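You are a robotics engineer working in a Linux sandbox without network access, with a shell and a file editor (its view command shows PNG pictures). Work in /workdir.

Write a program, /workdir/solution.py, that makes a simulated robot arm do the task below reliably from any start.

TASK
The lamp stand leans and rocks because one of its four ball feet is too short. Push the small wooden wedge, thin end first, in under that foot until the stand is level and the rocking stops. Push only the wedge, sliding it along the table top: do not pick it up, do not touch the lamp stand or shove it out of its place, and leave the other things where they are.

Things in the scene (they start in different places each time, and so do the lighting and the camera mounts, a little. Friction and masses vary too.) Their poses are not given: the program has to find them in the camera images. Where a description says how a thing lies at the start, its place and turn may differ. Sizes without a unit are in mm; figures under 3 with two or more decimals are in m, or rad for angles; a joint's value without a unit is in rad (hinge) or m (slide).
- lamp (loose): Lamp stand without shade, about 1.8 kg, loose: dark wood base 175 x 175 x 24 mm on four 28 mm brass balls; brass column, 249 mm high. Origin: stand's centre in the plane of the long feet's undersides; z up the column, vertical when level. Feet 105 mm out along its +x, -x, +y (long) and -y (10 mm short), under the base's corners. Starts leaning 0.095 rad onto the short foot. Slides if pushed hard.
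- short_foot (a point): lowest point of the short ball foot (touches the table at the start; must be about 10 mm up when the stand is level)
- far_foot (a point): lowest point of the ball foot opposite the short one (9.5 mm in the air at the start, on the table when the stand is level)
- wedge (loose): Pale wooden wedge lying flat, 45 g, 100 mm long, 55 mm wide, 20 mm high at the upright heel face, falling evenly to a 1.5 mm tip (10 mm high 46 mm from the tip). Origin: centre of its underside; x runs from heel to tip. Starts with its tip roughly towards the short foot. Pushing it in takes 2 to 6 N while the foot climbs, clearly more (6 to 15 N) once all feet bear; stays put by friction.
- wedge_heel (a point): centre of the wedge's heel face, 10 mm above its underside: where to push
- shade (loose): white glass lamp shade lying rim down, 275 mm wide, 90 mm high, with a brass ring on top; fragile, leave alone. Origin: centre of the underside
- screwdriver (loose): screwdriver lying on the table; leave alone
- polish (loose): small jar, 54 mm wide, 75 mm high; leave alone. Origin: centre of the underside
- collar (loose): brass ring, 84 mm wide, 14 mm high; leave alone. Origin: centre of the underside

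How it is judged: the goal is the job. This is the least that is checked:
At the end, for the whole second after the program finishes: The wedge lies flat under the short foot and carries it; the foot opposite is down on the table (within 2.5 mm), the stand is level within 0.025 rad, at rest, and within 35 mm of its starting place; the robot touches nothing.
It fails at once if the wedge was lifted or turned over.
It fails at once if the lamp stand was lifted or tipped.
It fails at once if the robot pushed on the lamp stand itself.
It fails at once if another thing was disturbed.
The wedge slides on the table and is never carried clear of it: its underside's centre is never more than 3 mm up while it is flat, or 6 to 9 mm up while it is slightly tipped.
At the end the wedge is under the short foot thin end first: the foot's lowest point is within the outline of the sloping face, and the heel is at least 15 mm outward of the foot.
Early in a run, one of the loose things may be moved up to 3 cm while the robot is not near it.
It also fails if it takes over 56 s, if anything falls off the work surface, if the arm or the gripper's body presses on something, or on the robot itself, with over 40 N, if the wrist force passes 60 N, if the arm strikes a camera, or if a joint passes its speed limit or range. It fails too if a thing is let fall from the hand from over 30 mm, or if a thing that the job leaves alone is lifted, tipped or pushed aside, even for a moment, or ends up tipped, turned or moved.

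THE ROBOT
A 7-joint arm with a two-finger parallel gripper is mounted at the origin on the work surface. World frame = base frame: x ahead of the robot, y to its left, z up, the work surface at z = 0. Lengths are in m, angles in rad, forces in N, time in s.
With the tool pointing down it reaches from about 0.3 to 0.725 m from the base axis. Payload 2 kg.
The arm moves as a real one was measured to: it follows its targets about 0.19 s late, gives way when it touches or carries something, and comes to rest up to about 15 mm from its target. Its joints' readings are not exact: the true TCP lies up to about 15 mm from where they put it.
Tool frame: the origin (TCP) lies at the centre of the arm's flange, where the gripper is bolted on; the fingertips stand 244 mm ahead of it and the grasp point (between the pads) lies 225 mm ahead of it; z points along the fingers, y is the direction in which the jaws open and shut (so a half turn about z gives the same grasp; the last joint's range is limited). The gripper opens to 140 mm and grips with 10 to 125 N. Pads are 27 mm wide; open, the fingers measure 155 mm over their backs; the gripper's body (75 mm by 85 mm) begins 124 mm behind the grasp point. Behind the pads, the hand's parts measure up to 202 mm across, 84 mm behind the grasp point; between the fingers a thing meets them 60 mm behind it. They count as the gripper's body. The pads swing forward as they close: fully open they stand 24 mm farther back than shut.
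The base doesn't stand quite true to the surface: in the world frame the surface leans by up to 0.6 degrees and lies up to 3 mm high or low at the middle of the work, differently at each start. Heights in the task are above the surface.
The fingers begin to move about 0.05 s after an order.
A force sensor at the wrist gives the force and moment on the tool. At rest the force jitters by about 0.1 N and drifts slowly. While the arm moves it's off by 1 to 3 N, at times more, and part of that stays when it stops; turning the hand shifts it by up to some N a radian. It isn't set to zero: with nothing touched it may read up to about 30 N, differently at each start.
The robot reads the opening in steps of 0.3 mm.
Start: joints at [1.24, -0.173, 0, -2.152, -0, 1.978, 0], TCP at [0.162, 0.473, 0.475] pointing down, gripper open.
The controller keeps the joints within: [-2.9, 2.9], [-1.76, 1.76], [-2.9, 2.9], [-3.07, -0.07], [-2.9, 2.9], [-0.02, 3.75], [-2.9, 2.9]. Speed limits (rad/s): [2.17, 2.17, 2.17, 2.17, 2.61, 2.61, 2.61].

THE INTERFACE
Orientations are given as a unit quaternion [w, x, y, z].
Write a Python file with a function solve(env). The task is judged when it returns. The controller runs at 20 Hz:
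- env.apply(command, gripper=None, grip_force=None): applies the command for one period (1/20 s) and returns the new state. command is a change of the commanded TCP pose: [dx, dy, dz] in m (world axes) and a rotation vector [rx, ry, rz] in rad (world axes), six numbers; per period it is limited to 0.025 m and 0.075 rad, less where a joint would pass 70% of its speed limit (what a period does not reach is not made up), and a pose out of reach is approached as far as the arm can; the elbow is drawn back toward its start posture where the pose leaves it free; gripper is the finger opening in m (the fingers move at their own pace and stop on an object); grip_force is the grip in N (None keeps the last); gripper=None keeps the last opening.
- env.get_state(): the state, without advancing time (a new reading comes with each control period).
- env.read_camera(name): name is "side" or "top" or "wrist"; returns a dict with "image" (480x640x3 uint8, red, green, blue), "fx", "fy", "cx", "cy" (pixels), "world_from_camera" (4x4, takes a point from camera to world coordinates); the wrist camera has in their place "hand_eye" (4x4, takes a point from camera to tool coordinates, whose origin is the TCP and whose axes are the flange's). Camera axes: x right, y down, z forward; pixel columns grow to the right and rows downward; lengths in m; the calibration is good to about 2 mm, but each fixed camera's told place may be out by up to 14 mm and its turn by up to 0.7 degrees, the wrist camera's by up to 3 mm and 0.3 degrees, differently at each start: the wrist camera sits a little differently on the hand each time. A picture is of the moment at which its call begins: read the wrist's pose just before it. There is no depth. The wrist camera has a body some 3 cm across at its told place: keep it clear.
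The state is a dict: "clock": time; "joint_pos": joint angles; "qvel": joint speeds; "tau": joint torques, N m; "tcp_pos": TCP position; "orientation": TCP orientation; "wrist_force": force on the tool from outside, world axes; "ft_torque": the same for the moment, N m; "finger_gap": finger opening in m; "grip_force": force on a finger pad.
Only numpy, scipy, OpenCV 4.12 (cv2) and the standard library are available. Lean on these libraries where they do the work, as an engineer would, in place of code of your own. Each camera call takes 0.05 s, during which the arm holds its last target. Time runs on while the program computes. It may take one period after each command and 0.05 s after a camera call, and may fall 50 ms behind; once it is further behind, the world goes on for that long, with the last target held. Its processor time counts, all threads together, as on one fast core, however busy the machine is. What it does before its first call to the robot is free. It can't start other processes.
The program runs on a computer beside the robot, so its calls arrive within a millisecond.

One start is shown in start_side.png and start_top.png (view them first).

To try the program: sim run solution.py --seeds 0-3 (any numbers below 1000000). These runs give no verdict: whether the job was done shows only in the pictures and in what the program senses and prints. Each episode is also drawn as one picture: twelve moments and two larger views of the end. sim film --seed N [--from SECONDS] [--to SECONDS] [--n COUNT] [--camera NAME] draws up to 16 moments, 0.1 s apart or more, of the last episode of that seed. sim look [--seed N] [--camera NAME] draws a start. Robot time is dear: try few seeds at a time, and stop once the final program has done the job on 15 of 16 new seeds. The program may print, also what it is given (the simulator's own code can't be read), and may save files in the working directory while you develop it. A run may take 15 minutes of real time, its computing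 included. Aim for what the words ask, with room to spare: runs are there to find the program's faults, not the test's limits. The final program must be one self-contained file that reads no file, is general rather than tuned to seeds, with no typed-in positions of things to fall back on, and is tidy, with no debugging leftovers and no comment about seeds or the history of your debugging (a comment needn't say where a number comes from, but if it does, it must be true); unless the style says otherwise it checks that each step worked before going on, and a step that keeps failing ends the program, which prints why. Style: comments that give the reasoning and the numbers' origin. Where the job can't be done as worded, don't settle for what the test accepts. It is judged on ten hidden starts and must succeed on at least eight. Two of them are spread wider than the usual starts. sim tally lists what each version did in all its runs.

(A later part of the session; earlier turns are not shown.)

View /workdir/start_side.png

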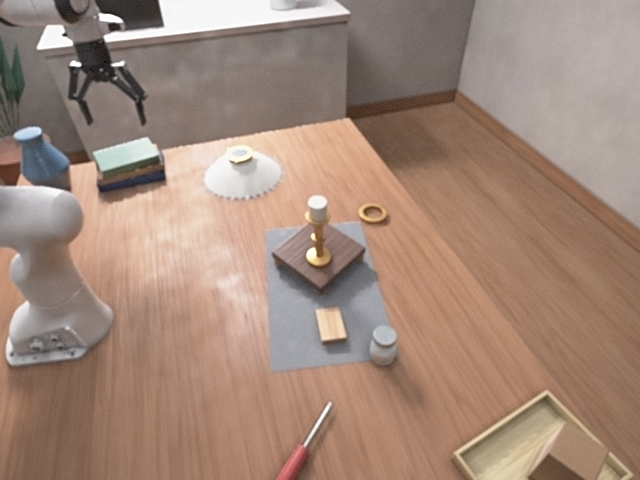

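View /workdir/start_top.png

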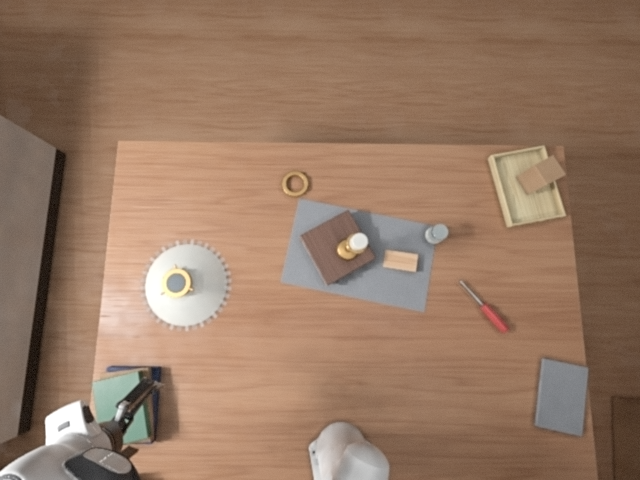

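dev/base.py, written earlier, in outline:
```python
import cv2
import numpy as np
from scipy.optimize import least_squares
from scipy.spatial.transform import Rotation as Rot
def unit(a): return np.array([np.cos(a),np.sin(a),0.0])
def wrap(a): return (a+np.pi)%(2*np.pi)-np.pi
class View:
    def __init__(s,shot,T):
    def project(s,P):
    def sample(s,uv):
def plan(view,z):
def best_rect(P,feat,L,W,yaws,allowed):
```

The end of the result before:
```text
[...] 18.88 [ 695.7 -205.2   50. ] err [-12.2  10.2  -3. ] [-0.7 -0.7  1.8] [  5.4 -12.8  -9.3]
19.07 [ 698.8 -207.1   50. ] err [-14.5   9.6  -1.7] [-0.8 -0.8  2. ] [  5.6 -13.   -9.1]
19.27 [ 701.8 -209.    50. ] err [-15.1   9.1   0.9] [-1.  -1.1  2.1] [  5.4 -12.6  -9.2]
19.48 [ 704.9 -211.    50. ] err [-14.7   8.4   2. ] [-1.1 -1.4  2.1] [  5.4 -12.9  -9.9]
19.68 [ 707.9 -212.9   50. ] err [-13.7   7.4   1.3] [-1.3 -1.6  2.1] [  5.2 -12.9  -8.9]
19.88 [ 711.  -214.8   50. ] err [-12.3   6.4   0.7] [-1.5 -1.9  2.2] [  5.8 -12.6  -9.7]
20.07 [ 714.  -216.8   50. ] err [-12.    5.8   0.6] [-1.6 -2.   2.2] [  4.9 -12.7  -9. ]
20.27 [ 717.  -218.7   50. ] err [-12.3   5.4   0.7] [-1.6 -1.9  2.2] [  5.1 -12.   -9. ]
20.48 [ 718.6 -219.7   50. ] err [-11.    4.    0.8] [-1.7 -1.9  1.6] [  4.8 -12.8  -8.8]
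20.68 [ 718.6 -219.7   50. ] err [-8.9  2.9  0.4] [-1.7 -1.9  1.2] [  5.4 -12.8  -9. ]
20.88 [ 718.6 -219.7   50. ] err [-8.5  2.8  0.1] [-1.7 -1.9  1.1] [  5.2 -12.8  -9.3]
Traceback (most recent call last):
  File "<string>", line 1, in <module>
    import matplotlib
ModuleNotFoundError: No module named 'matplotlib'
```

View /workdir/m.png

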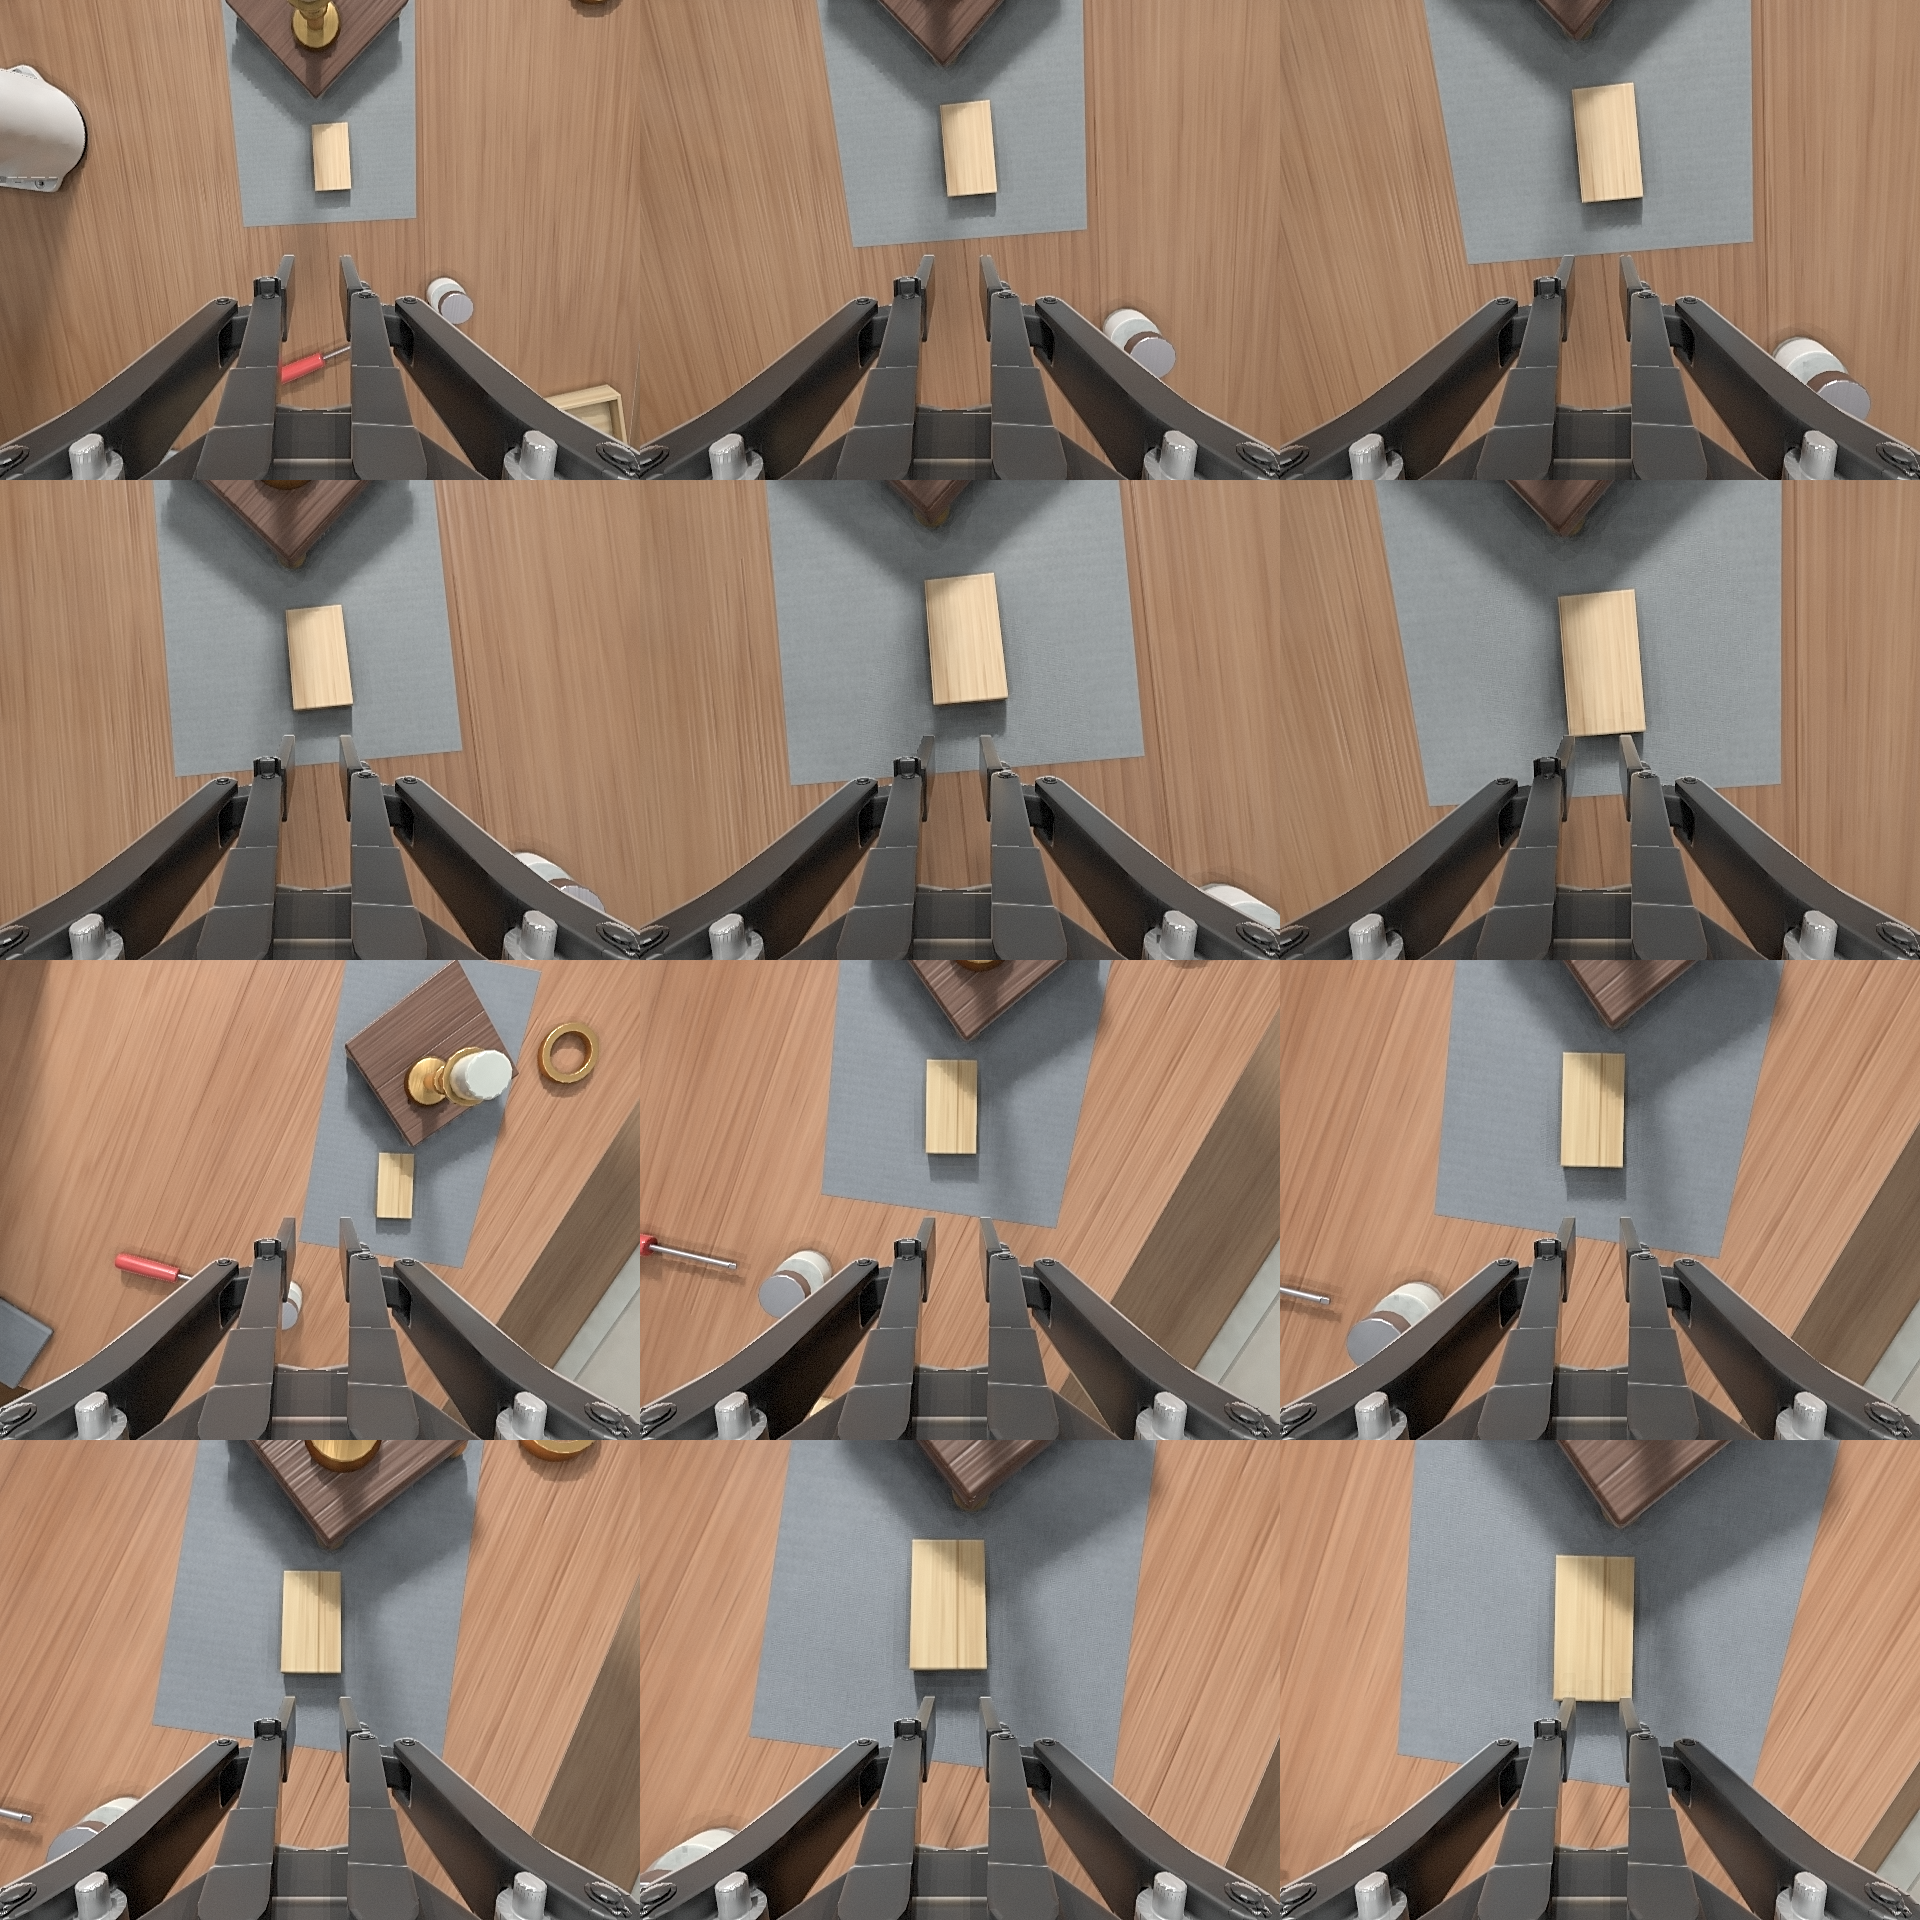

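```bash
cd /workdir/dev; cat > t3.py <<'E'
from base import *
import pickle
out=[]
for f in('p1_0.444.pkl','p1_0.636.pkl'):
    log,shots,(l,a,w,b)=pickle.load(open(f,'rb'))
    im=shots[5][1]['wrist']['image'][0:140,220:420]
    I=np.log(im.astype(np.float32)+8); wm=np.clip((I[...,0]-I[...,2]+.3)*300,0,255).astype(np.uint8)
    c=shots[0][1]['side']; u,v=View(c,c['world_from_camera']).project(l).astype(int)
    row=[(255*(im[...,::-1]/255)**.6).astype(np.uint8),cv2.cvtColor(wm,8),c['image'][v-80:v+60,u-100:u+100,::-1]]
    out.append(np.hstack([cv2.resize(r,None,fx=3.3,fy=3.3,interpolation=cv2.INTER_CUBIC) for r in row]))
    out.append(cv2.resize(np.hstack([shots[7][1][n]['image'][...,::-1] for n in('side','top','wrist')]),(1980,495)))
cv2.imwrite('../m.png',np.vstack(out))
E
python3 t3.py
```

View /workdir/m.png

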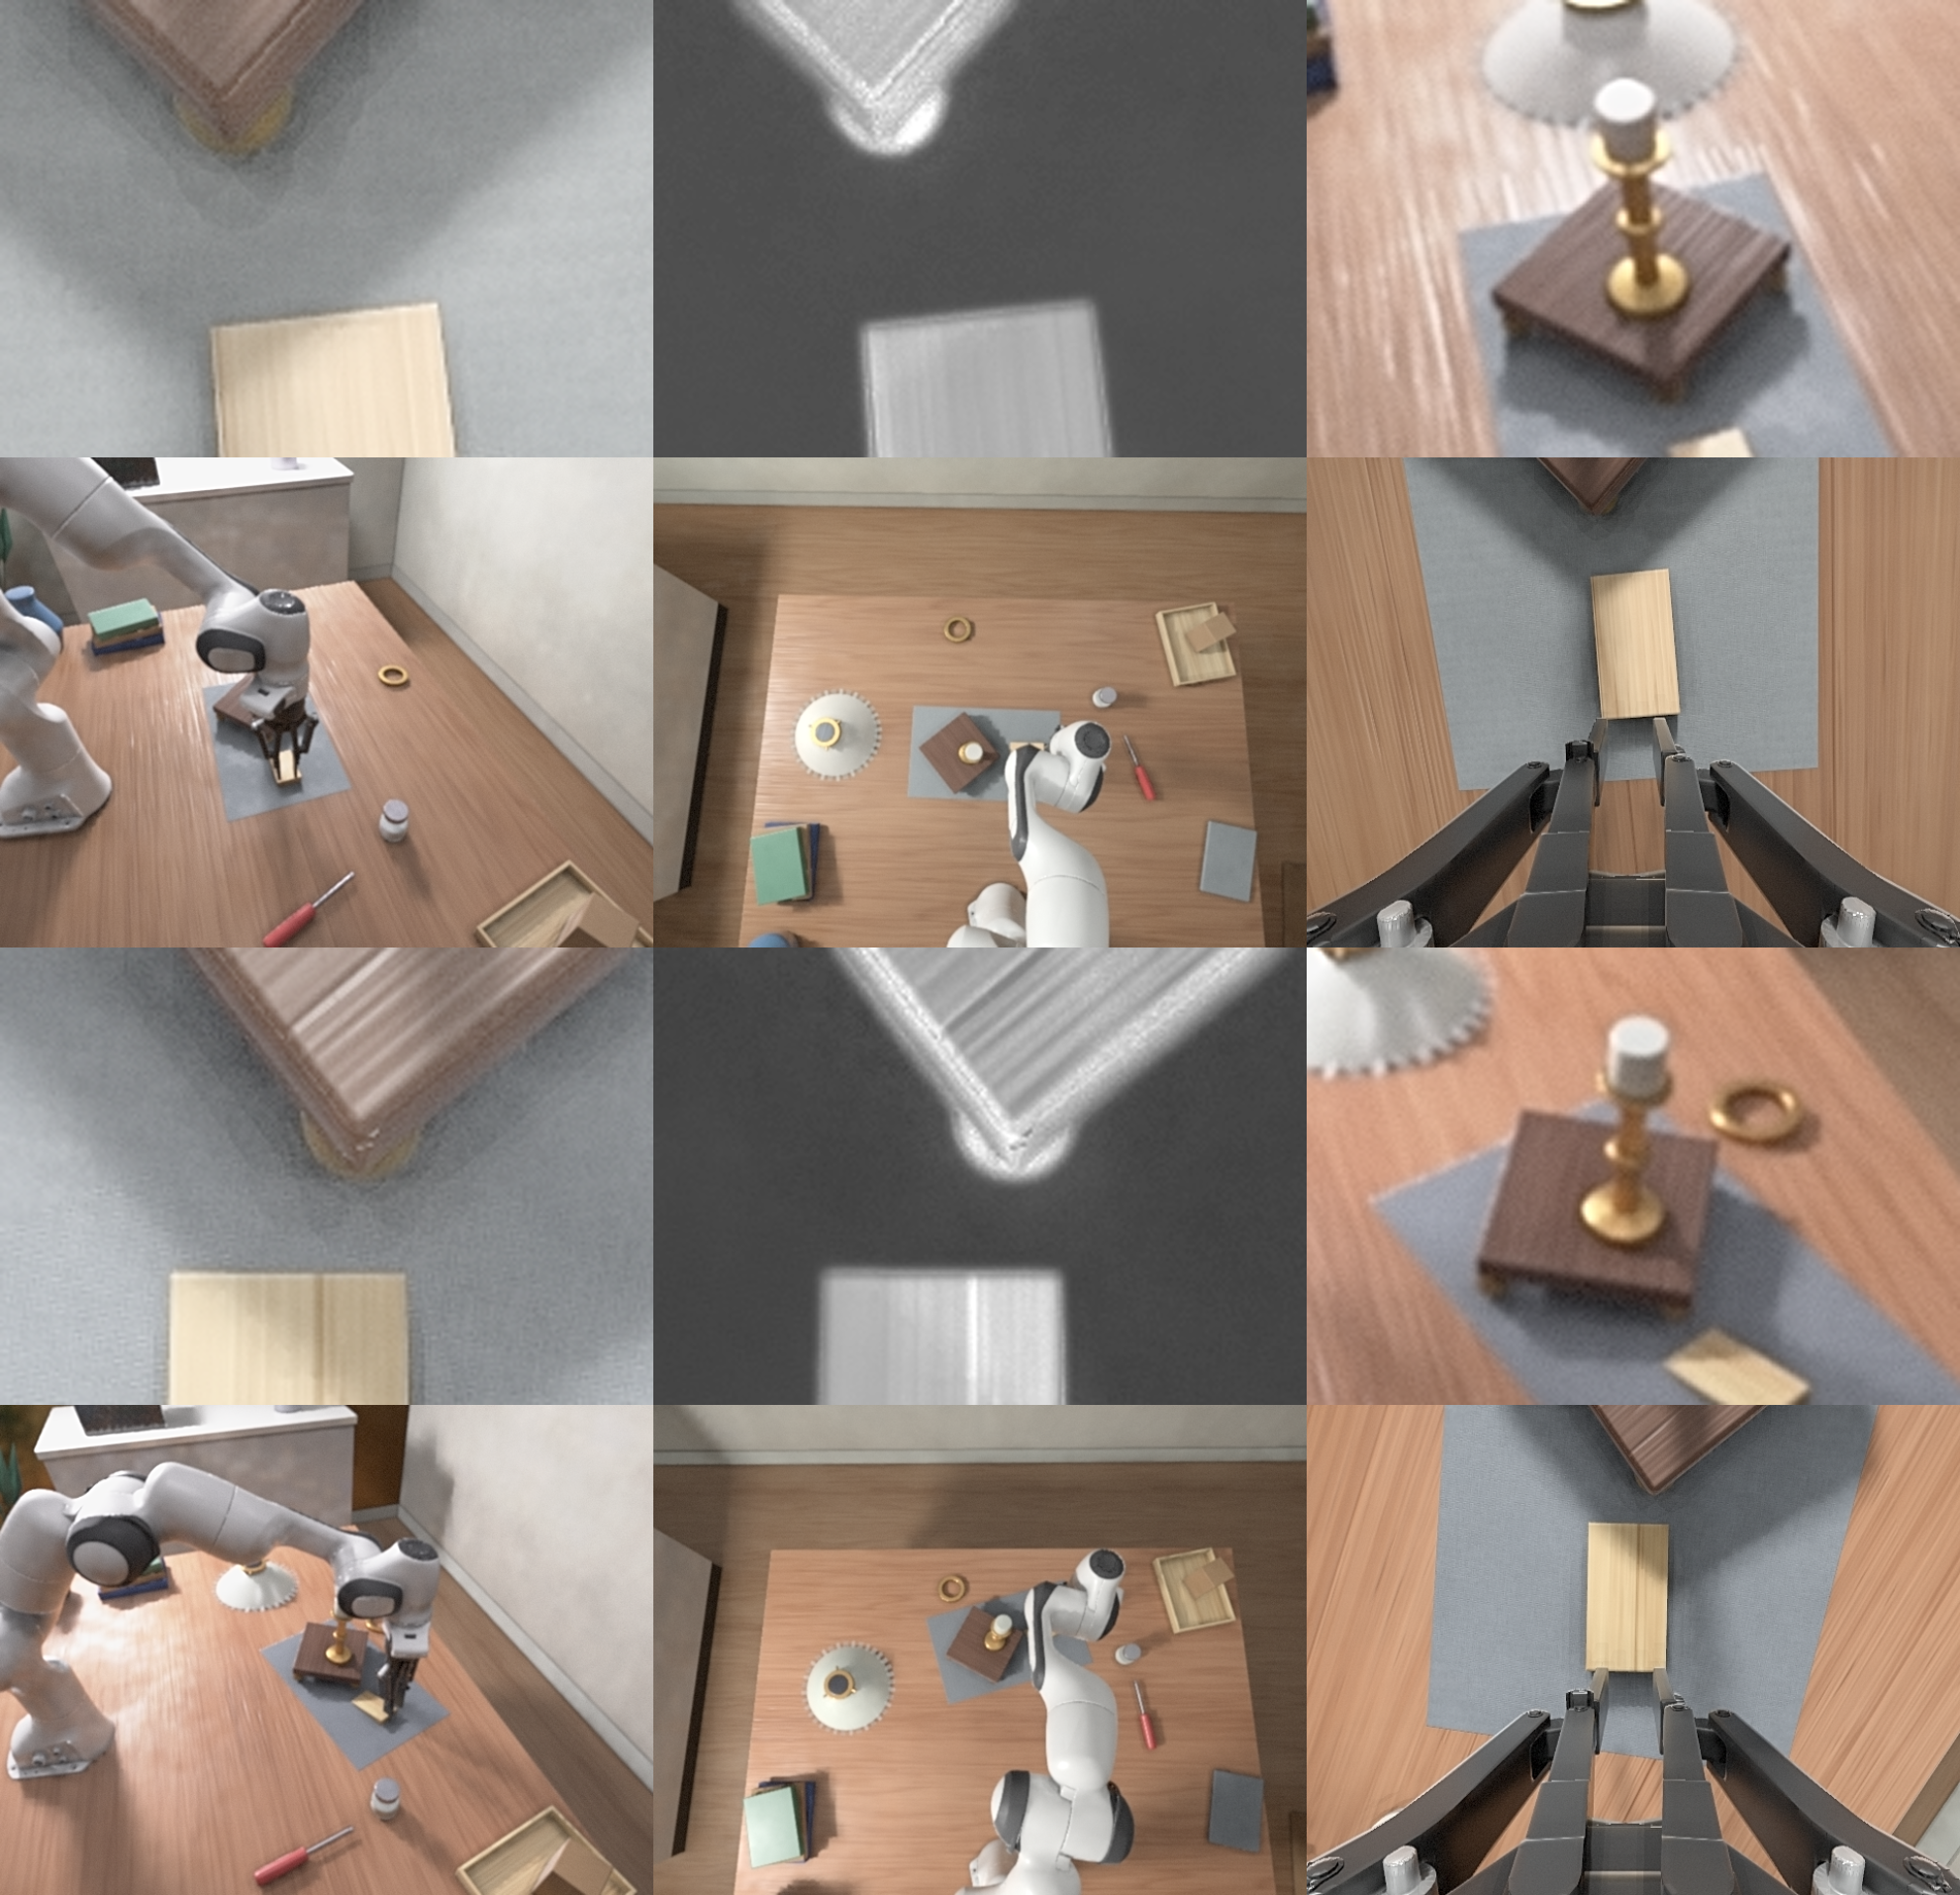

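```bash
cd /workdir/dev; cat > vision.py <<'E'
import cv2
import numpy as np
from scipy.ndimage import gaussian_filter1d
from scipy.optimize import least_squares
from scipy.spatial.transform import Rotation

cv2.setNumThreads(1)  # processor time is charged for all threads together

UP = np.array([0.0, 0.0, 1.0])

# Sizes from the task description (m, rad).
WEDGE_LENGTH, WEDGE_WIDTH = 0.100, 0.055
WEDGE_HEEL, WEDGE_TIP = 0.020, 0.0015
BASE_SIDE, BASE_THICKNESS = 0.175, 0.024
FOOT_SPREAD, FOOT_RADIUS, FOOT_SHORTFALL = 0.105, 0.014, 0.010
COLUMN_HEIGHT = 0.249
START_LEAN = 0.095
JAR_RADIUS, JAR_HEIGHT = 0.027, 0.075
PAD_WIDTH, PAD_THICKNESS = 0.027, 0.0075
FINGERTIP = np.array([0.0, 0.0, 0.244])
# Sizes measured in the camera pictures.
BASE_UNDERSIDE = 0.026
CAP_RADIUS = 0.021
LID_RADIUS = 0.025

SLOPE = (WEDGE_HEEL - WEDGE_TIP) / WEDGE_LENGTH
# A ball on a slope has its lowest point a little above that slope.
BALL_RISE = FOOT_RADIUS * (np.hypot(1, SLOPE) - 1)
LEVEL_DEPTH = (FOOT_SHORTFALL - WEDGE_TIP - BALL_RISE) / SLOPE  # 44.7 mm


class StepFailed(Exception):
    """A step did not work; the message says why."""


def heading(yaw):
    return np.array([np.cos(yaw), np.sin(yaw), 0.0])


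def leftward(yaw):
    return heading(yaw + np.pi / 2)


def bearing(vector):
    return np.arctan2(vector[1], vector[0])


def wrap(angle, period=2 * np.pi):
    return (angle + period / 2) % period - period / 2


def limited(vector, length):
    return vector * min(1.0, length / max(np.linalg.norm(vector), 1e-12))


# ---------------------------------------------------------------- geometry

class Scene:
    """Poses of the wedge and the stand, and what follows from them.

    The numbers are the wedge's x, y and yaw, the stand's x, y and yaw, and
    the table's height, all in the frame the joint readings put the hand in.
    The stand's yaw points from the short foot to the far one.
    """

    def __init__(self, numbers):
        self.numbers = np.array(numbers, float)
        wx, wy, self.wedge_yaw, sx, sy, self.stand_yaw, self.table = numbers
        self.wedge = np.array([wx, wy, self.table])
        self.stand = np.array([sx, sy, self.table])
        self.ahead = heading(self.wedge_yaw)
        self.left = leftward(self.wedge_yaw)
        self.heel = self.wedge - WEDGE_LENGTH / 2 * self.ahead
        self.foot = self.stand - FOOT_SPREAD * heading(self.stand_yaw)
        # How far the tip is past the foot, and the foot left of the wedge's axis.
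        self.depth = WEDGE_LENGTH - (self.foot - self.heel) @ self.ahead
        self.miss = (self.foot - self.heel) @ self.left

    def wedge_corners(self):
        profile = ((0, 0), (0, WEDGE_HEEL), (WEDGE_LENGTH, 0), (WEDGE_LENGTH, WEDGE_TIP))
        local = np.array([(x, y, z) for x, z in profile
                          for y in (-WEDGE_WIDTH / 2, WEDGE_WIDTH / 2)])
        return self.heel + local @ np.array([self.ahead, self.left, UP])

    def base_corners(self):
        """The base pivots on its two side feet as the wedge lifts the short one."""
        lean = np.clip((LEVEL_DEPTH - self.depth) * SLOPE / FOOT_SPREAD, 0, START_LEAN)
        r = BASE_SIDE / np.sqrt(2)
        local = np.array([(x, y, z) for x, y in ((r, 0), (0, r), (-r, 0), (0, -r))
                          for z in (BASE_UNDERSIDE, BASE_UNDERSIDE + BASE_THICKNESS)])
        axis, c, s = heading(self.stand_yaw), np.cos(lean), np.sin(lean)
        return self.stand + local @ np.array(
            [c * axis + s * UP, leftward(self.stand_yaw), c * UP - s * axis])


# ------------------------------------------------------------------ vision

class View:
    """A picture together with the pose of the camera that took it."""

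    def __init__(self, shot, world_from_camera):
        self.image = shot["image"].astype(np.float32)
        self.axes, self.eye = world_from_camera[:3, :3], world_from_camera[:3, 3]
        self.focal = np.array([shot["fx"], shot["fy"]])
        self.centre = np.array([shot["cx"], shot["cy"]])

    def project(self, points):
        local = (points - self.eye) @ self.axes
        return local[..., :2] / local[..., 2:] * self.focal + self.centre

    def colours(self, pixels):
        return cv2.remap(self.image, pixels.astype(np.float32), None,
                         cv2.INTER_LINEAR, borderMode=cv2.BORDER_REPLICATE)

    def plan(self, middle, reach, cell):
        """True-to-scale map of the level plane through `middle`: points, colours."""
        x, y = square_grid(reach, cell)
        points = middle + np.dstack([x, y, np.zeros_like(x)])
        return points, self.colours(self.project(points))


def square_grid(reach, cell):
    steps = np.arange(-round(reach / cell), round(reach / cell) + 1) * cell
    return np.meshgrid(steps, steps)


def warmth(colours):
    """log(red / blue): high on wood, near 0 on the grey mat, in light or shadow."""
    return np.log((colours[..., 0] + 8) / (colours[..., 2] + 8))


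def find_rectangle(points, feature, cell, length, width, allowed=True):
    """Best rectangle with `feature` higher inside than out: contrast, centre, yaw."""
    x, y = square_grid(np.hypot(length, width) / 2 + 0.015, cell)
    best = (-np.inf, None, None)
    for yaw in np.radians(np.arange(0, 90 if length == width else 180, 6)):
        u, v = x * np.cos(yaw) + y * np.sin(yaw), y * np.cos(yaw) - x * np.sin(yaw)
        sides = []
        for across, half, span in ((u, length / 2, abs(v) < width / 2),
                                   (v, width / 2, abs(u) < length / 2)):
            for outward in (across - half, -across - half):
                inner = span & (outward < 0) & (outward > -0.025)
                outer = span & (outward > 0) & (outward < 0.012)
                kernel = inner / inner.sum() - outer / outer.sum()
                sides.append(cv2.filter2D(feature, -1, kernel.astype(np.float32)))
        # The weakest side counts extra, so that one long edge cannot win.
        score = np.where(allowed, (np.min(sides, 0) + np.mean(sides, 0)) / 2, -np.inf)
        peak = np.unravel_index(score.argmax(), score.shape)
        if score[peak] > best[0]:
            best = (score[peak], points[peak], yaw)
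    return best


def search_scene(view, middle, reach):
    """Find stand and wedge, to a few mm and degrees, anywhere around `middle`."""
    cell = 0.004
    points, colours = view.plan(middle + (BASE_UNDERSIDE + BASE_THICKNESS) * UP, reach, cell)
    contrast, stand, side_yaw = find_rectangle(
        points, np.clip(warmth(colours), -0.1, 0.3), cell, BASE_SIDE, BASE_SIDE)
    if contrast < 0.07:  # real bases measure 0.13 or more
        raise StepFailed("the lamp stand is not to be seen")
    points, colours = view.plan(np.r_[stand[:2], middle[2] + WEDGE_HEEL / 2], 0.36, cell)
    distance = np.linalg.norm((points - stand)[..., :2], axis=-1)
    contrast, wedge, yaw = find_rectangle(
        points, warmth(colours) + np.log(colours[..., 0] + 8), cell,
        WEDGE_LENGTH, WEDGE_WIDTH, (distance > 0.13) & (distance < 0.30))
    if contrast < 0.25:  # real wedges measure 0.45 or more
        raise StepFailed("the wedge is not to be seen beside the stand")
    # The wedge starts pointing roughly at the short foot: that tells which end
    # is its tip and under which corner that foot is.
    inward = bearing(stand - wedge)
    return Scene([*wedge[:2], inward + wrap(yaw - inward, np.pi),
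                  *stand[:2], inward + wrap(side_yaw + np.pi / 4 - inward, np.pi / 2),
                  middle[2]])


def find_disc(view, middle, reach, radius, cell):
    """Best level circle around `middle`: share of its rim that is seen, centre."""
    points, colours = view.plan(middle, reach + radius, cell)
    blue = cv2.GaussianBlur(np.log(colours[..., 2] + 8), (0, 0), 0.0008 / cell)
    dy, dx = np.gradient(blue, cell)
    # Squaring the gradient as a complex number makes light-on-dark and
    # dark-on-light count alike; slopes under 3 % per mm fade out as noise.
    edge = (dx + 1j * dy) ** 2
    edge /= abs(edge) + 30.0 ** 2
    x, y = square_grid(radius + 0.003, cell)
    ring = np.exp(-0.5 * ((np.hypot(x, y) - radius) / 0.001) ** 2)
    ring = ring / ring.sum() * np.exp(2j * np.arctan2(y, x))
    score = cv2.filter2D(edge.real, -1, ring.real) + cv2.filter2D(edge.imag, -1, ring.imag)
    score[np.linalg.norm(points - middle, axis=-1) > reach] = 0
    peak = np.unravel_index(score.argmax(), score.shape)
    return score[peak], points[peak]


def near_outline(pixels, corners, margin):
    hull = cv2.convexHull(corners.astype(np.float32))
    return np.array([cv2.pointPolygonTest(hull, tuple(p), True) > -margin for p in pixels])


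class Outline:
    """Points 5 pixels apart on the expected silhouette of a convex body."""

    def __init__(self, corners):
        hull = cv2.convexHull(corners.astype(np.float32), returnPoints=False).ravel()
        pick = np.eye(len(corners))
        blend, normals = [], []
        for i, j in zip(hull, np.roll(hull, -1)):
            side = corners[j] - corners[i]
            length = np.linalg.norm(side)
            for share in np.arange(4, length - 4, 5) / length:
                blend.append((1 - share) * pick[i] + share * pick[j])
                normals.append(np.array([side[1], -side[0]]) / length)
        self.blend, self.normals = np.array(blend), np.array(normals)
        self.pixels = self.blend @ corners

    def snap(self, view, hidden, channels, reach):
        """Move each point along its normal onto the edge between wood and mat."""
        steps = np.arange(-reach - 5, reach + 5.1, 0.5)
        rays = self.pixels[:, None] + steps[:, None] * self.normals[:, None]
        along = self.normals[:, None, ::-1] * [1, -1]
        colours = np.mean([view.colours(rays + k * along) for k in (-1.5, 0, 1.5)], axis=0)
        fall = -gaussian_filter1d(colours @ channels, 2, axis=1, order=1)[:, 10:-10]
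        # The camera blurs colour more than brightness, so the materials are
        # checked 5 pixels to either side of the edge.
        warm = warmth(colours)
        fall *= (warm[:, :-20] - warm[:, 20:] > 0.12) & (warm[:, 20:] < 0.2)
        self.pixels = self.pixels + steps[10:-10][fall.argmax(1), None] * self.normals
        size = np.array(view.image.shape[1::-1])
        inside = ((self.pixels > 5) & (self.pixels < size - 6)).all(1)
        keep = inside & ~hidden & (fall.max(1) > 1.5)
        self.blend, self.normals, self.pixels = (
            self.blend[keep], self.normals[keep], self.pixels[keep])

    def errors(self, corners):
        return ((self.blend @ corners - self.pixels) * self.normals).sum(1)


def fit_scene(view, guess, slack, reaches, pads=()):
    """Fit both silhouettes to a wrist picture.

    `slack` is how far each of the scene's numbers may be from `guess`; it
    holds whatever the picture doesn't show. `reaches` are the edge search
    ranges (pixels) of the passes. Returns the scene and how many points of
    the wedge and of the base agree with it.
    """
    scene = guess
    for reach in reaches:
        wedge_px = view.project(scene.wedge_corners())
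        base_px = view.project(scene.base_corners())
        ball_px = view.project(scene.foot + FOOT_RADIUS * np.array(
            [heading(a) + 1.3 * UP for a in np.arange(8) * np.pi / 4]))
        wedge, base = Outline(wedge_px), Outline(base_px)
        # Against the mat the wedge is mainly redder, the base mainly less blue.
        for outline, channels, others in (
                (wedge, [1.0, 0.0, -0.5], [base_px, ball_px, *map(view.project, pads)]),
                (base, [0.5, 0.0, -1.0], [wedge_px, ball_px])):
            hidden = np.any([near_outline(outline.pixels, o, 5) for o in others], axis=0)
            outline.snap(view, hidden, np.array(channels), reach)

        def errors(candidate):
            return (wedge.errors(view.project(candidate.wedge_corners())),
                    base.errors(view.project(candidate.base_corners())))

        result = least_squares(
            lambda x: np.concatenate([*errors(Scene(guess.numbers + x * slack)), x]),
            (scene.numbers - guess.numbers) / slack,
            loss="cauchy", f_scale=reach / 4, max_nfev=12, ftol=1e-4)
        scene = Scene(guess.numbers + result.x * slack)
    return scene, *(int((abs(e) < 1.5).sum()) for e in errors(scene))
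E
cat > t4.py <<'E'
import vision
from vision import *
import pickle,time,sys
np.set_printoptions(precision=1,suppress=True,linewidth=200)
def wv(s,c):
    T=np.eye(4);T[:3,:3]=Rotation.from_quat(s['orientation'],scalar_first=True).as_matrix();T[:3,3]=s['tcp_pos']
    return View(c,T@c['hand_eye'])
def draw(v,sc,k=2):
    im=cv2.resize(v.image[...,::-1].astype(np.uint8),None,fx=k,fy=k,interpolation=cv2.INTER_CUBIC)
    for C in(sc.wedge_corners(),sc.base_corners()):
        for p in np.r_[Outline(v.project(C)).pixels,v.project(C)]: cv2.circle(im,tuple(((p+.5)*k-.5).round().astype(int)),1,(0,255,0),-1)
    h=np.clip(sc.depth*SLOPE+.0017,0,1)
    for a in np.arange(0,6.28,.3): cv2.circle(im,tuple(((v.project(sc.foot+h*UP+.014*(UP+heading(a)))+.5)*k-.5).round().astype(int)),1,(0,0,255),-1)
    return im
if __name__=='__main__':
  out=[]
  for f in('p1_0.444.pkl','p1_0.636.pkl'):
    log,shots,g=pickle.load(open(f,'rb'))
    c=shots[0][1]['top']; tv=View(c,c['world_from_camera']); sc=search_scene(tv,np.array([.55,0,0]),.45); print(sc.numbers*1e3)
    c=shots[0][1]['side']; sv=View(c,c['world_from_camera'])
    for h in(.23,.25,.27,.29):
        print(h,[(round(r[0],2),(r[1]-sc.stand)*1e3) for r in(find_disc(v,sc.stand+h*UP-.05*heading(sc.stand_yaw),.04,.021,.001) for v in (tv,sv))])
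    for i in range(1,10):
        v=wv(shots[i][0],shots[i][1]['wrist']);t=time.time()
        sc,a,b=fit_scene(v,sc,np.array([.01,.01,.1,.01,.01,.1,.005]),(14,6,3))
        print(i,sc.numbers*1e3,a,b,'depth %.1f miss %.1f'%(sc.depth*1e3,sc.miss*1e3),round(time.time()-t,3))
        if i==1:
            for r in(.018,.019,.02,.021,.022,.023):
                s,p=find_disc(v,sc.stand+.249*UP-.05*heading(sc.stand_yaw),.04,r,.0005);print('cap',r,round(s,2),(p-sc.stand)@heading(sc.stand_yaw),(p-sc.stand)@leftward(sc.stand_yaw))
        if i==2:
            for r in(.021,.022,.023,.024,.025,.026,.027):
                s,p=find_disc(v,sc.heel+.075*UP,.22,r,.001);print('lid',r,round(s,2),p*1e3)
        if i in(1,3,5): out.append(draw(v,sc)[:560,400:1060])
  cv2.imwrite('../m.png',np.vstack([np.hstack(out[i:i+3]) for i in(0,3)]))
E
python3 t4.py
```

View /workdir/m.png

```text
[ 454.   -80.  1466.1  446.   120.  1518.4    0. ]
0.23 [(np.float32(0.89), array([ -5.6, -43.9, 230. ])), (np.float32(0.64), array([ -1.6, -31.9, 230. ]))]
0.25 [(np.float32(0.9), array([ -6.6, -44.9, 250. ])), (np.float32(0.67), array([ -5.6, -59.9, 250. ]))]
0.27 [(np.float32(0.91), array([ -7.6, -45.9, 270. ])), (np.float32(0.67), array([-10.6, -87.9, 270. ]))]
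0.29 [(np.float32(0.9), array([ -8.6, -46.9, 290. ])), (np.float32(0.17), array([-16.6, -36.9, 290. ]))]
1 [ 455.5  -90.1 1547.7  450.4  118.6 1476.3   -3. ] 36 42 depth -53.8 miss 17.4 0.114
cap 0.018 0.22 -0.07188036905331208 -0.00759930589533433
cap 0.019 0.22 -0.07161858646070739 -0.005063271614373369
cap 0.02 0.24 -0.07067024851159656 -0.004471110205400887
cap 0.021 0.23 -0.06967471358871892 -0.00437671625786723
cap 0.022 0.22 -0.06803982028310196 -0.005728427720883227
cap 0.023 0.19 -0.07196216069839799 -0.03322143129754863
2 [ 454.6  -85.1 1555.2  448.5  125.4 1479.7   -3.5] 52 23 depth -55.7 miss 17.3 0.134
lid 0.021 0.52 [ 597.8 -284.1   71.5]
lid 0.022 0.51 [ 597.8 -284.1   71.5]
lid 0.023 0.46 [ 598.8 -285.1   71.5]
lid 0.024 0.39 [ 599.8 -287.1   71.5]
lid 0.025 0.35 [ 599.8 -288.1   71.5]
lid 0.026 0.35 [ 452.8 -105.1   71.5]
lid 0.027 0.35 [ 453.8 -107.1   71.5]
3 [ 454.2  -82.4 1557.   448.4  128.2 1481.    -3.5] 66 8 depth -55.7 miss 16.7 0.113
4 [ 451.5  -83.  1559.5  446.5  129.9 1488.9   -7.6] 58 28 depth -58.1 miss 14.9 0.106
5 [ 452.   -81.1 1559.4  451.   127.  1488.7   -6.6] 74 6 depth -53.3 miss 10.7 0.154
6 [ 453.8  -80.3 1560.6  446.9  125.5 1496.7   -3.4] 84 5 depth -51.0 miss 15.7 0.127
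7 [ 454.2  -80.  1559.9  446.6  130.3 1492.2   -2.9] 82 15 depth -55.5 miss 17.0 0.121
8 [ 454.4  -79.9 1560.3  448.7  130.9 1487.7   -2.1] 80 15 depth -56.0 miss 15.5 0.136
9 [ 453.9  -80.2 1561.   446.2  125.9 1499.1   -3. ] 82 4 depth -51.2 miss 16.2 0.155
[ 682.  -140.  1989.7  634.    40.  1832.6    0. ]
0.23 [(np.float32(0.69), array([ 18.9, -43.3, 230. ])), (np.float32(0.42), array([-15.1, -42.3, 230. ]))]
0.25 [(np.float32(0.7), array([ 13.9, -42.3, 250. ])), (np.float32(0.74), array([ -8.1, -24.3, 250. ]))]
0.27 [(np.float32(0.71), array([  7.9, -41.3, 270. ])), (np.float32(0.76), array([-17.1, -49.3, 270. ]))]
0.29 [(np.float32(0.71), array([  1.9, -39.3, 290. ])), (np.float32(0.3), array([-21.1, -69.3, 290. ]))]
1 [ 682.6 -150.6 1989.8  635.1   36.6 1855.1   -8.1] 35 78 depth -36.3 miss -18.7 0.122
cap 0.018 0.5 -0.0481394432883083 0.0010189841620843378
cap 0.019 0.63 -0.04785891910510586 0.0019788311200097178
cap 0.02 0.75 -0.047578394921903425 0.0029386780779350977
cap 0.021 0.7 -0.047578394921903425 0.0029386780779350977
cap 0.022 0.51 -0.04647828587237681 0.003138077373695404
cap 0.023 0.45 -0.05219339225336278 0.012101199544792563
2 [ 676.8 -145.1 1975.9  629.    42.3 1856.9    0. ] 54 32 depth -36.8 miss -17.4 0.097
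lid 0.021 0.49 [ 599.5 -381.1   75. ]
lid 0.022 0.48 [ 598.5 -382.1   75. ]
lid 0.023 0.45 [ 597.5 -383.1   75. ]
lid 0.024 0.44 [646.5 -14.1  75. ]
lid 0.025 0.44 [646.5 -13.1  75. ]
lid 0.026 0.43 [ 597.5 -387.1   75. ]
lid 0.027 0.43 [ 597.5 -387.1   75. ]
3 [ 676.2 -143.1 1977.7  627.8   44.8 1857.6    0.2] 66 24 depth -37.5 miss -17.4 0.092
4 [ 674.9 -142.3 1970.6  627.6   47.8 1850.7   -4.1] 58 46 depth -39.3 miss -17.8 0.093
5 [ 674.6 -141.2 1977.   625.3   48.5 1881.8   -2.4] 76 17 depth -39.2 miss -19.7 0.119
6 [ 675.9 -140.9 1980.2  625.1   44.  1869.1    0.8] 87 5 depth -35.5 miss -15.4 0.135
7 [ 676.2 -140.6 1982.1  627.4   46.2 1866.6    1.7] 81 36 depth -36.4 miss -17.9 0.108
8 [ 676.7 -140.5 1984.2  629.    47.2 1866.7    1.8] 79 48 depth -36.8 miss -19.5 0.113
9 [ 676.1 -140.8 1982.1  624.9   43.8 1872.1    1.1] 88 5 depth -35.3 miss -15.4 0.172
```

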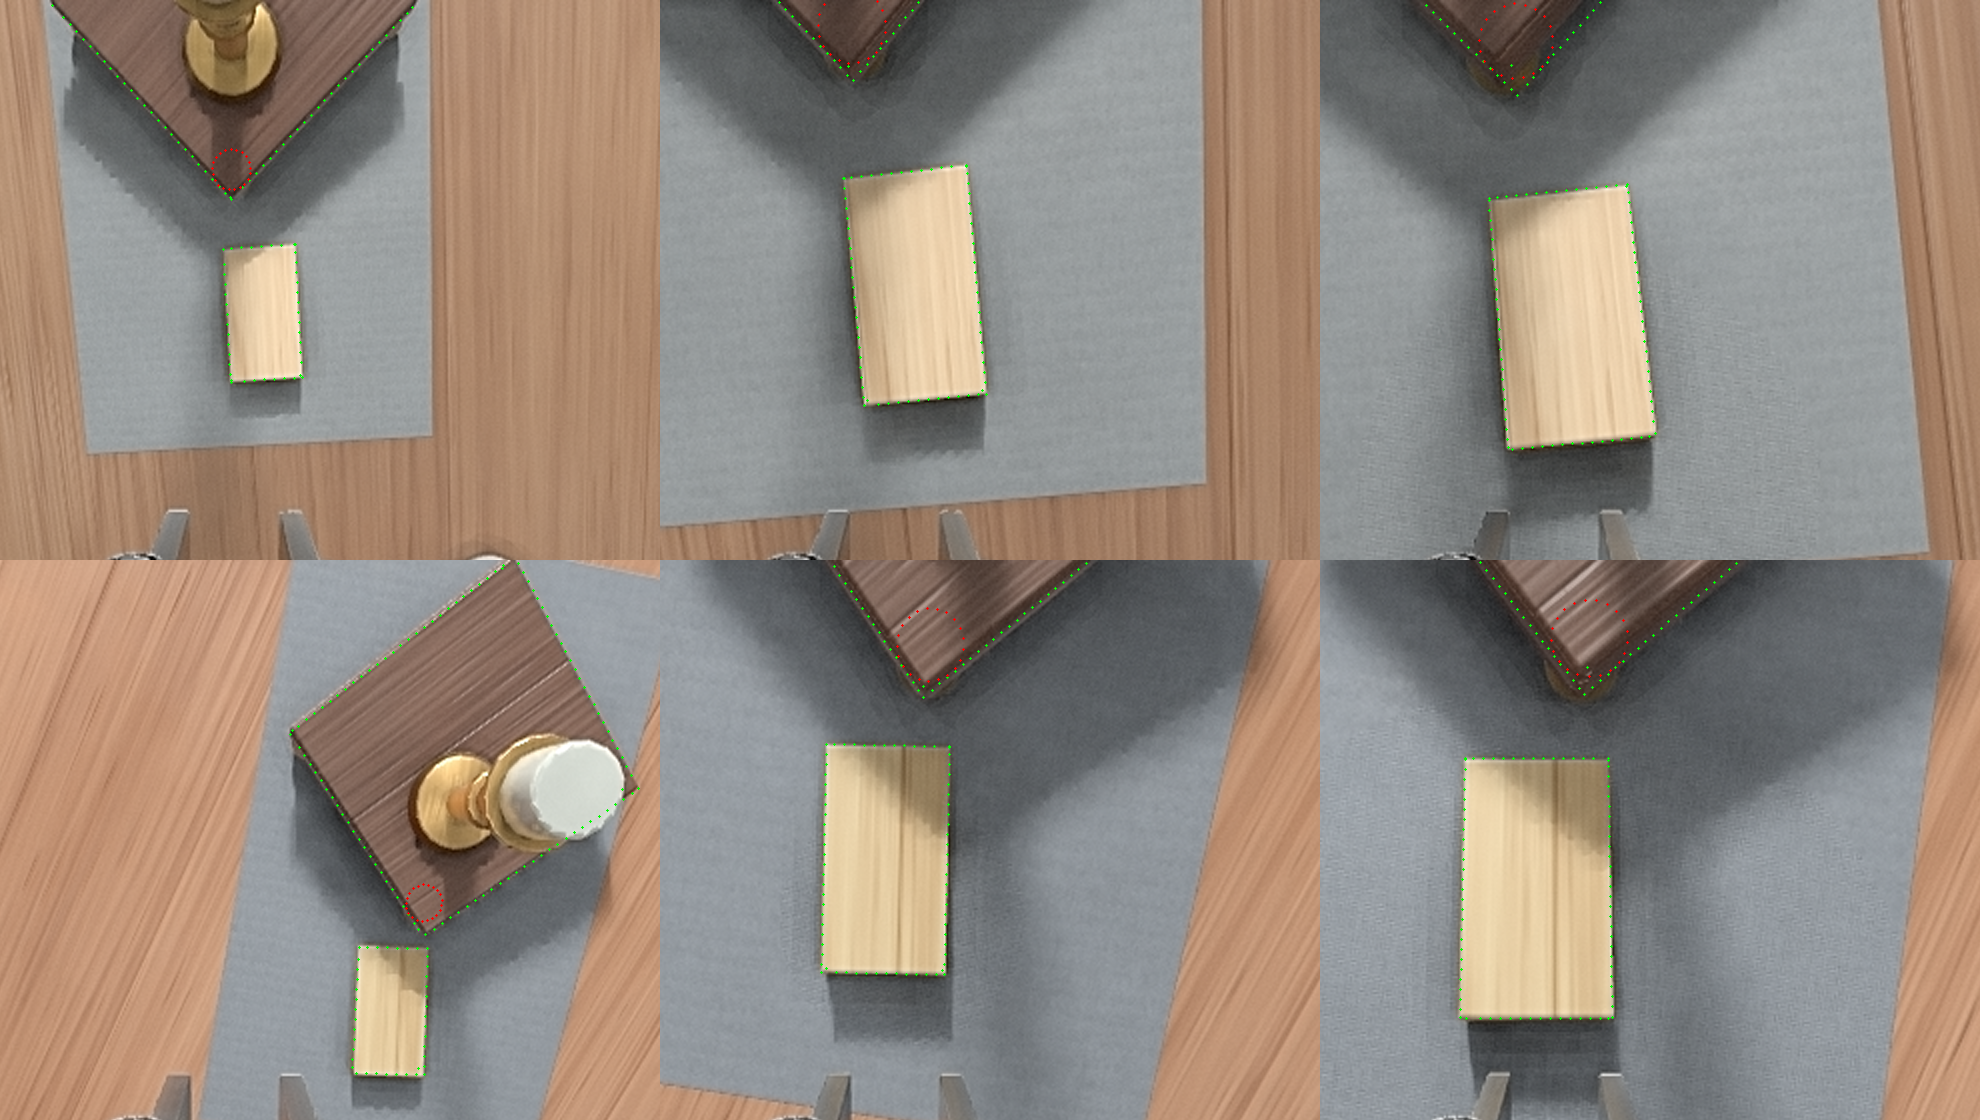

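```bash
cd /workdir/dev; cat > t5.py <<'E'
from t4 import *
# straightness of long mat edges
log,shots,g=pickle.load(open('p1_0.444.pkl','rb'))
for i in (3,6,7):
    im=shots[i][1]['wrist']['image'].astype(np.float32); w=cv2.GaussianBlur(im[...,0]-im[...,2],(0,0),1.5); gx=np.gradient(w,axis=1)
    for lo,hi,sg in((60,220,-1),(440,560,1)):
        ys=np.arange(3,235); xs=[]
        for y in ys:
            r=sg*gx[y,lo:hi];k=r.argmax(); xs.append(lo+k+.5*(r[k-1]-r[k+1])/(r[k-1]-2*r[k]+r[k+1]))
        p=np.polyfit(ys-242,xs,2); print(i,'k1~ %.4f'%(p[0]*362**2/(p[2]-320)))
# profile across base edge
for f in('p1_0.444.pkl','p1_0.636.pkl'):
    log,shots,g=pickle.load(open(f,'rb'))
    im=shots[7][1]['wrist']['image'].astype(np.float32)
    x0=300 if '444' in f else 350
    P=np.mean([im[20+k,x0-round(k*1.25):x0+40-round(k*1.25)] for k in range(-4,5,4)],0)
    print(P.mean(1).round().astype(int)); print((warmth(P)*100).round().astype(int))
    P=im[170:173,340:365].mean(0); print(P.mean(1).round().astype(int)); print((warmth(P)*100).round().astype(int))
E
python3 t5.py
```

```text
3 k1~ -0.0032
3 k1~ -0.0069
6 k1~ 0.0023
6 k1~ -0.0056
7 k1~ 0.0053
7 k1~ 0.0040
[64 59 53 56 54 56 51 65 54 55 56 58 59 58 63 61 56 56 47 47 40 46 45 45 45 51 57 57 58 56 57 56 60 60 58 59 64 66 65 64]
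[37 39 42 40 42 40 43 33 38 36 34 31 28 26 21 19 15 12 10  6  3  1 -1 -1 -2 -3 -3 -2 -2 -3 -3 -3 -2 -2 -3 -4 -3 -3 -3 -3]
[204 206 205 202 199 199 210 210 204 201 200 205 206 208 211 205 203 202 209 154 107 122 127 126 129]
[31 31 31 31 31 31 29 29 30 31 31 30 30 30 29 30 30 27 21 20 15  5  0 -2 -3]
[141 139 124 107 101 101  99  95  91  90  92  92  87  83  82  77  76  74  74  74  77  78  77  77  74  74  69  71  69  69  71  74  72  71  74  74  74  72  74  78]
[22 22 26 29 30 31 32 32 33 33 32 31 32 33 33 34 34 35 34 33 32 31 31 31 33 32 34 33 33 33 32 30 31 32 31 31 31 32 32 31]
[167 168 163 157 157 153 149 147 142 148 152 152 156 115  38  55  57  60  65  68  82  86  85  82  84]
[39 38 39 41 40 41 42 42 43 41 38 34 27 26 42 13  3 -1 -3 -4 -3 -4 -5 -6 -6]
```

```bash
cd /workdir/dev; python3 - <<'E'
s=open('vision.py').read()
s=s.replace("def snap(self, view, hidden, channels, reach):","def snap(self, view, hidden, cue, blur, reach):")
s=s.replace("gaussian_filter1d(colours @ channels, 2, axis=1","gaussian_filter1d(cue(colours), 2 * blur, axis=1")
s=s.replace("(fall.max(1) > 1.5)","(fall.max(1) > 0)")
s=s.replace("""        # Against the mat the wedge is mainly redder, the base mainly less blue.
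        for outline, channels, others in (
                (wedge, [1.0, 0.0, -0.5], [""","""        # The base stands in its own shadow, where only its colour sets it off.
        for outline, cue, blur, others in (
                (wedge, paleness, 1.0, [""").replace("(base, [0.5, 0.0, -1.0], [","(base, warmth, 2.0, [").replace("np.array(channels), reach","cue, blur, reach")
s=s.replace('''def find_rectangle''','''def paleness(colours):
    """Bright and warm: high on the wedge, and sharper at its edges than warmth."""
    return colours[..., 0] - 0.5 * colours[..., 2]


def find_rectangle''')
open('vision.py','w').write(s)
E
cat > t6.py <<'E'
from t4 import *
for H in(.026,.034,.040,.046):
  vision.BASE_UNDERSIDE=H; print('H',H)
  for f in('p1_0.444.pkl','p1_0.636.pkl'):
    log,shots,(l,a,w,b)=pickle.load(open(f,'rb')); sc=Scene([*w[:2],b,*l[:2],a,0]); r=[]
    for i in range(1,10):
        v=wv(shots[i][0],shots[i][1]['wrist'])
        sc,a,b=fit_scene(v,sc,np.array([.01,.01,.1,.01,.01,.1,.005]),(14,6,3)); r.append('%.1f/%.1f(%d)'%(sc.depth*1e3,sc.miss*1e3,b))
        if i==1:r.append('z%.1f'%(sc.table*1e3))
        if i in(4,5):
            c=sc.foot+.014*UP; d=c-v.eye; d/=np.linalg.norm(d); e=v.axes[:,1]-d*(d@v.axes[:,1]); e/=np.linalg.norm(e); e2=np.cross(d,e)
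            R=np.arange(.006,.026,.0002); P=np.array([c+R[:,None]*(np.cos(t)*e+np.sin(t)*e2) for t in(-.7,-.5,.5,.7)])
            r.append('ballR%s'%(R[gaussian_filter1d(warmth(v.colours(v.project(P))),5,order=1).argmin(1)]*1e3))
    print(*r)
E
python3 t6.py
```

```text
H 0.026
-52.6/17.6(43) z-2.1 -54.9/17.6(25) -55.1/16.6(10) -56.7/15.0(34) ballR[19.  19.2 20.  19. ] -57.5/15.5(9) ballR[18.6 19.4 19.8 19.2] -51.6/15.0(3) -54.8/17.0(19) -55.9/16.3(21) -51.1/14.8(5)
-35.2/-17.6(79) z-3.9 -35.3/-17.0(34) -36.8/-17.1(25) -37.5/-17.1(44) ballR[18.4 19.2 19.2 18.6] -36.6/-16.6(24) ballR[17.6 18.  18.  17.4] -37.0/-15.3(7) -35.9/-17.5(36) -36.5/-19.9(52) -34.4/-15.1(4)
H 0.034
-52.1/17.0(43) z-2.2 -53.7/17.4(23) -53.6/16.5(7) -53.8/14.8(33) ballR[17.  17.2 17.8 17.6] -54.2/14.6(8) ballR[15.8 16.6 18.4 18. ] -50.0/14.2(2) -53.2/16.4(15) -54.2/16.0(19) -51.0/14.1(2)
-36.9/-16.1(79) z-11.5 -34.7/-17.0(33) -35.5/-17.0(24) -35.2/-17.2(44) ballR[17.4 17.6 17.4 16.6] -33.7/-16.3(24) ballR[16.  16.  15.4 15. ] -33.4/-16.3(7) -35.1/-17.3(36) -35.8/-18.5(52) -32.7/-17.7(3)
H 0.04
-51.6/17.1(41) z-2.2 -52.9/17.1(22) -52.4/16.2(6) -51.7/14.7(33) ballR[15.  15.4 16.6 16.6] -51.6/14.0(7) ballR[13.6 14.4 16.8 16.8] -50.4/17.0(1) -52.0/15.8(14) -53.1/16.0(18) -52.0/19.8(1)
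-37.3/-15.2(79) z-17.5 -33.9/-17.0(33) -34.5/-16.8(23) -33.5/-17.0(44) ballR[16.  16.  15.8 15.8] -31.5/-16.3(24) ballR[14.4 14.4 13.8 13.6] -34.8/-17.3(3) -34.5/-17.0(35) -35.3/-17.4(50) -32.0/-17.5(2)
H 0.046
-51.2/16.9(43) z-2.2 -52.0/16.8(23) -51.0/15.4(6) -49.5/14.4(33) ballR[12.8 14.  15.  15.2] -48.8/13.7(7) ballR[11.8 12.  15.  15.2] -48.0/15.5(0) -50.8/15.2(14) -52.1/16.7(16) -52.4/16.2(0)
-38.5/-13.2(79) z-23.7 -33.3/-16.9(33) -33.5/-16.8(23) -31.8/-17.1(42) ballR[14.8 15.2 14.4 14.6] -29.4/-16.2(24) ballR[12.8 12.6 12.  12.2] -31.7/-14.0(5) -34.0/-16.7(35) -34.7/-16.4(52) -32.3/-14.5(3)
```

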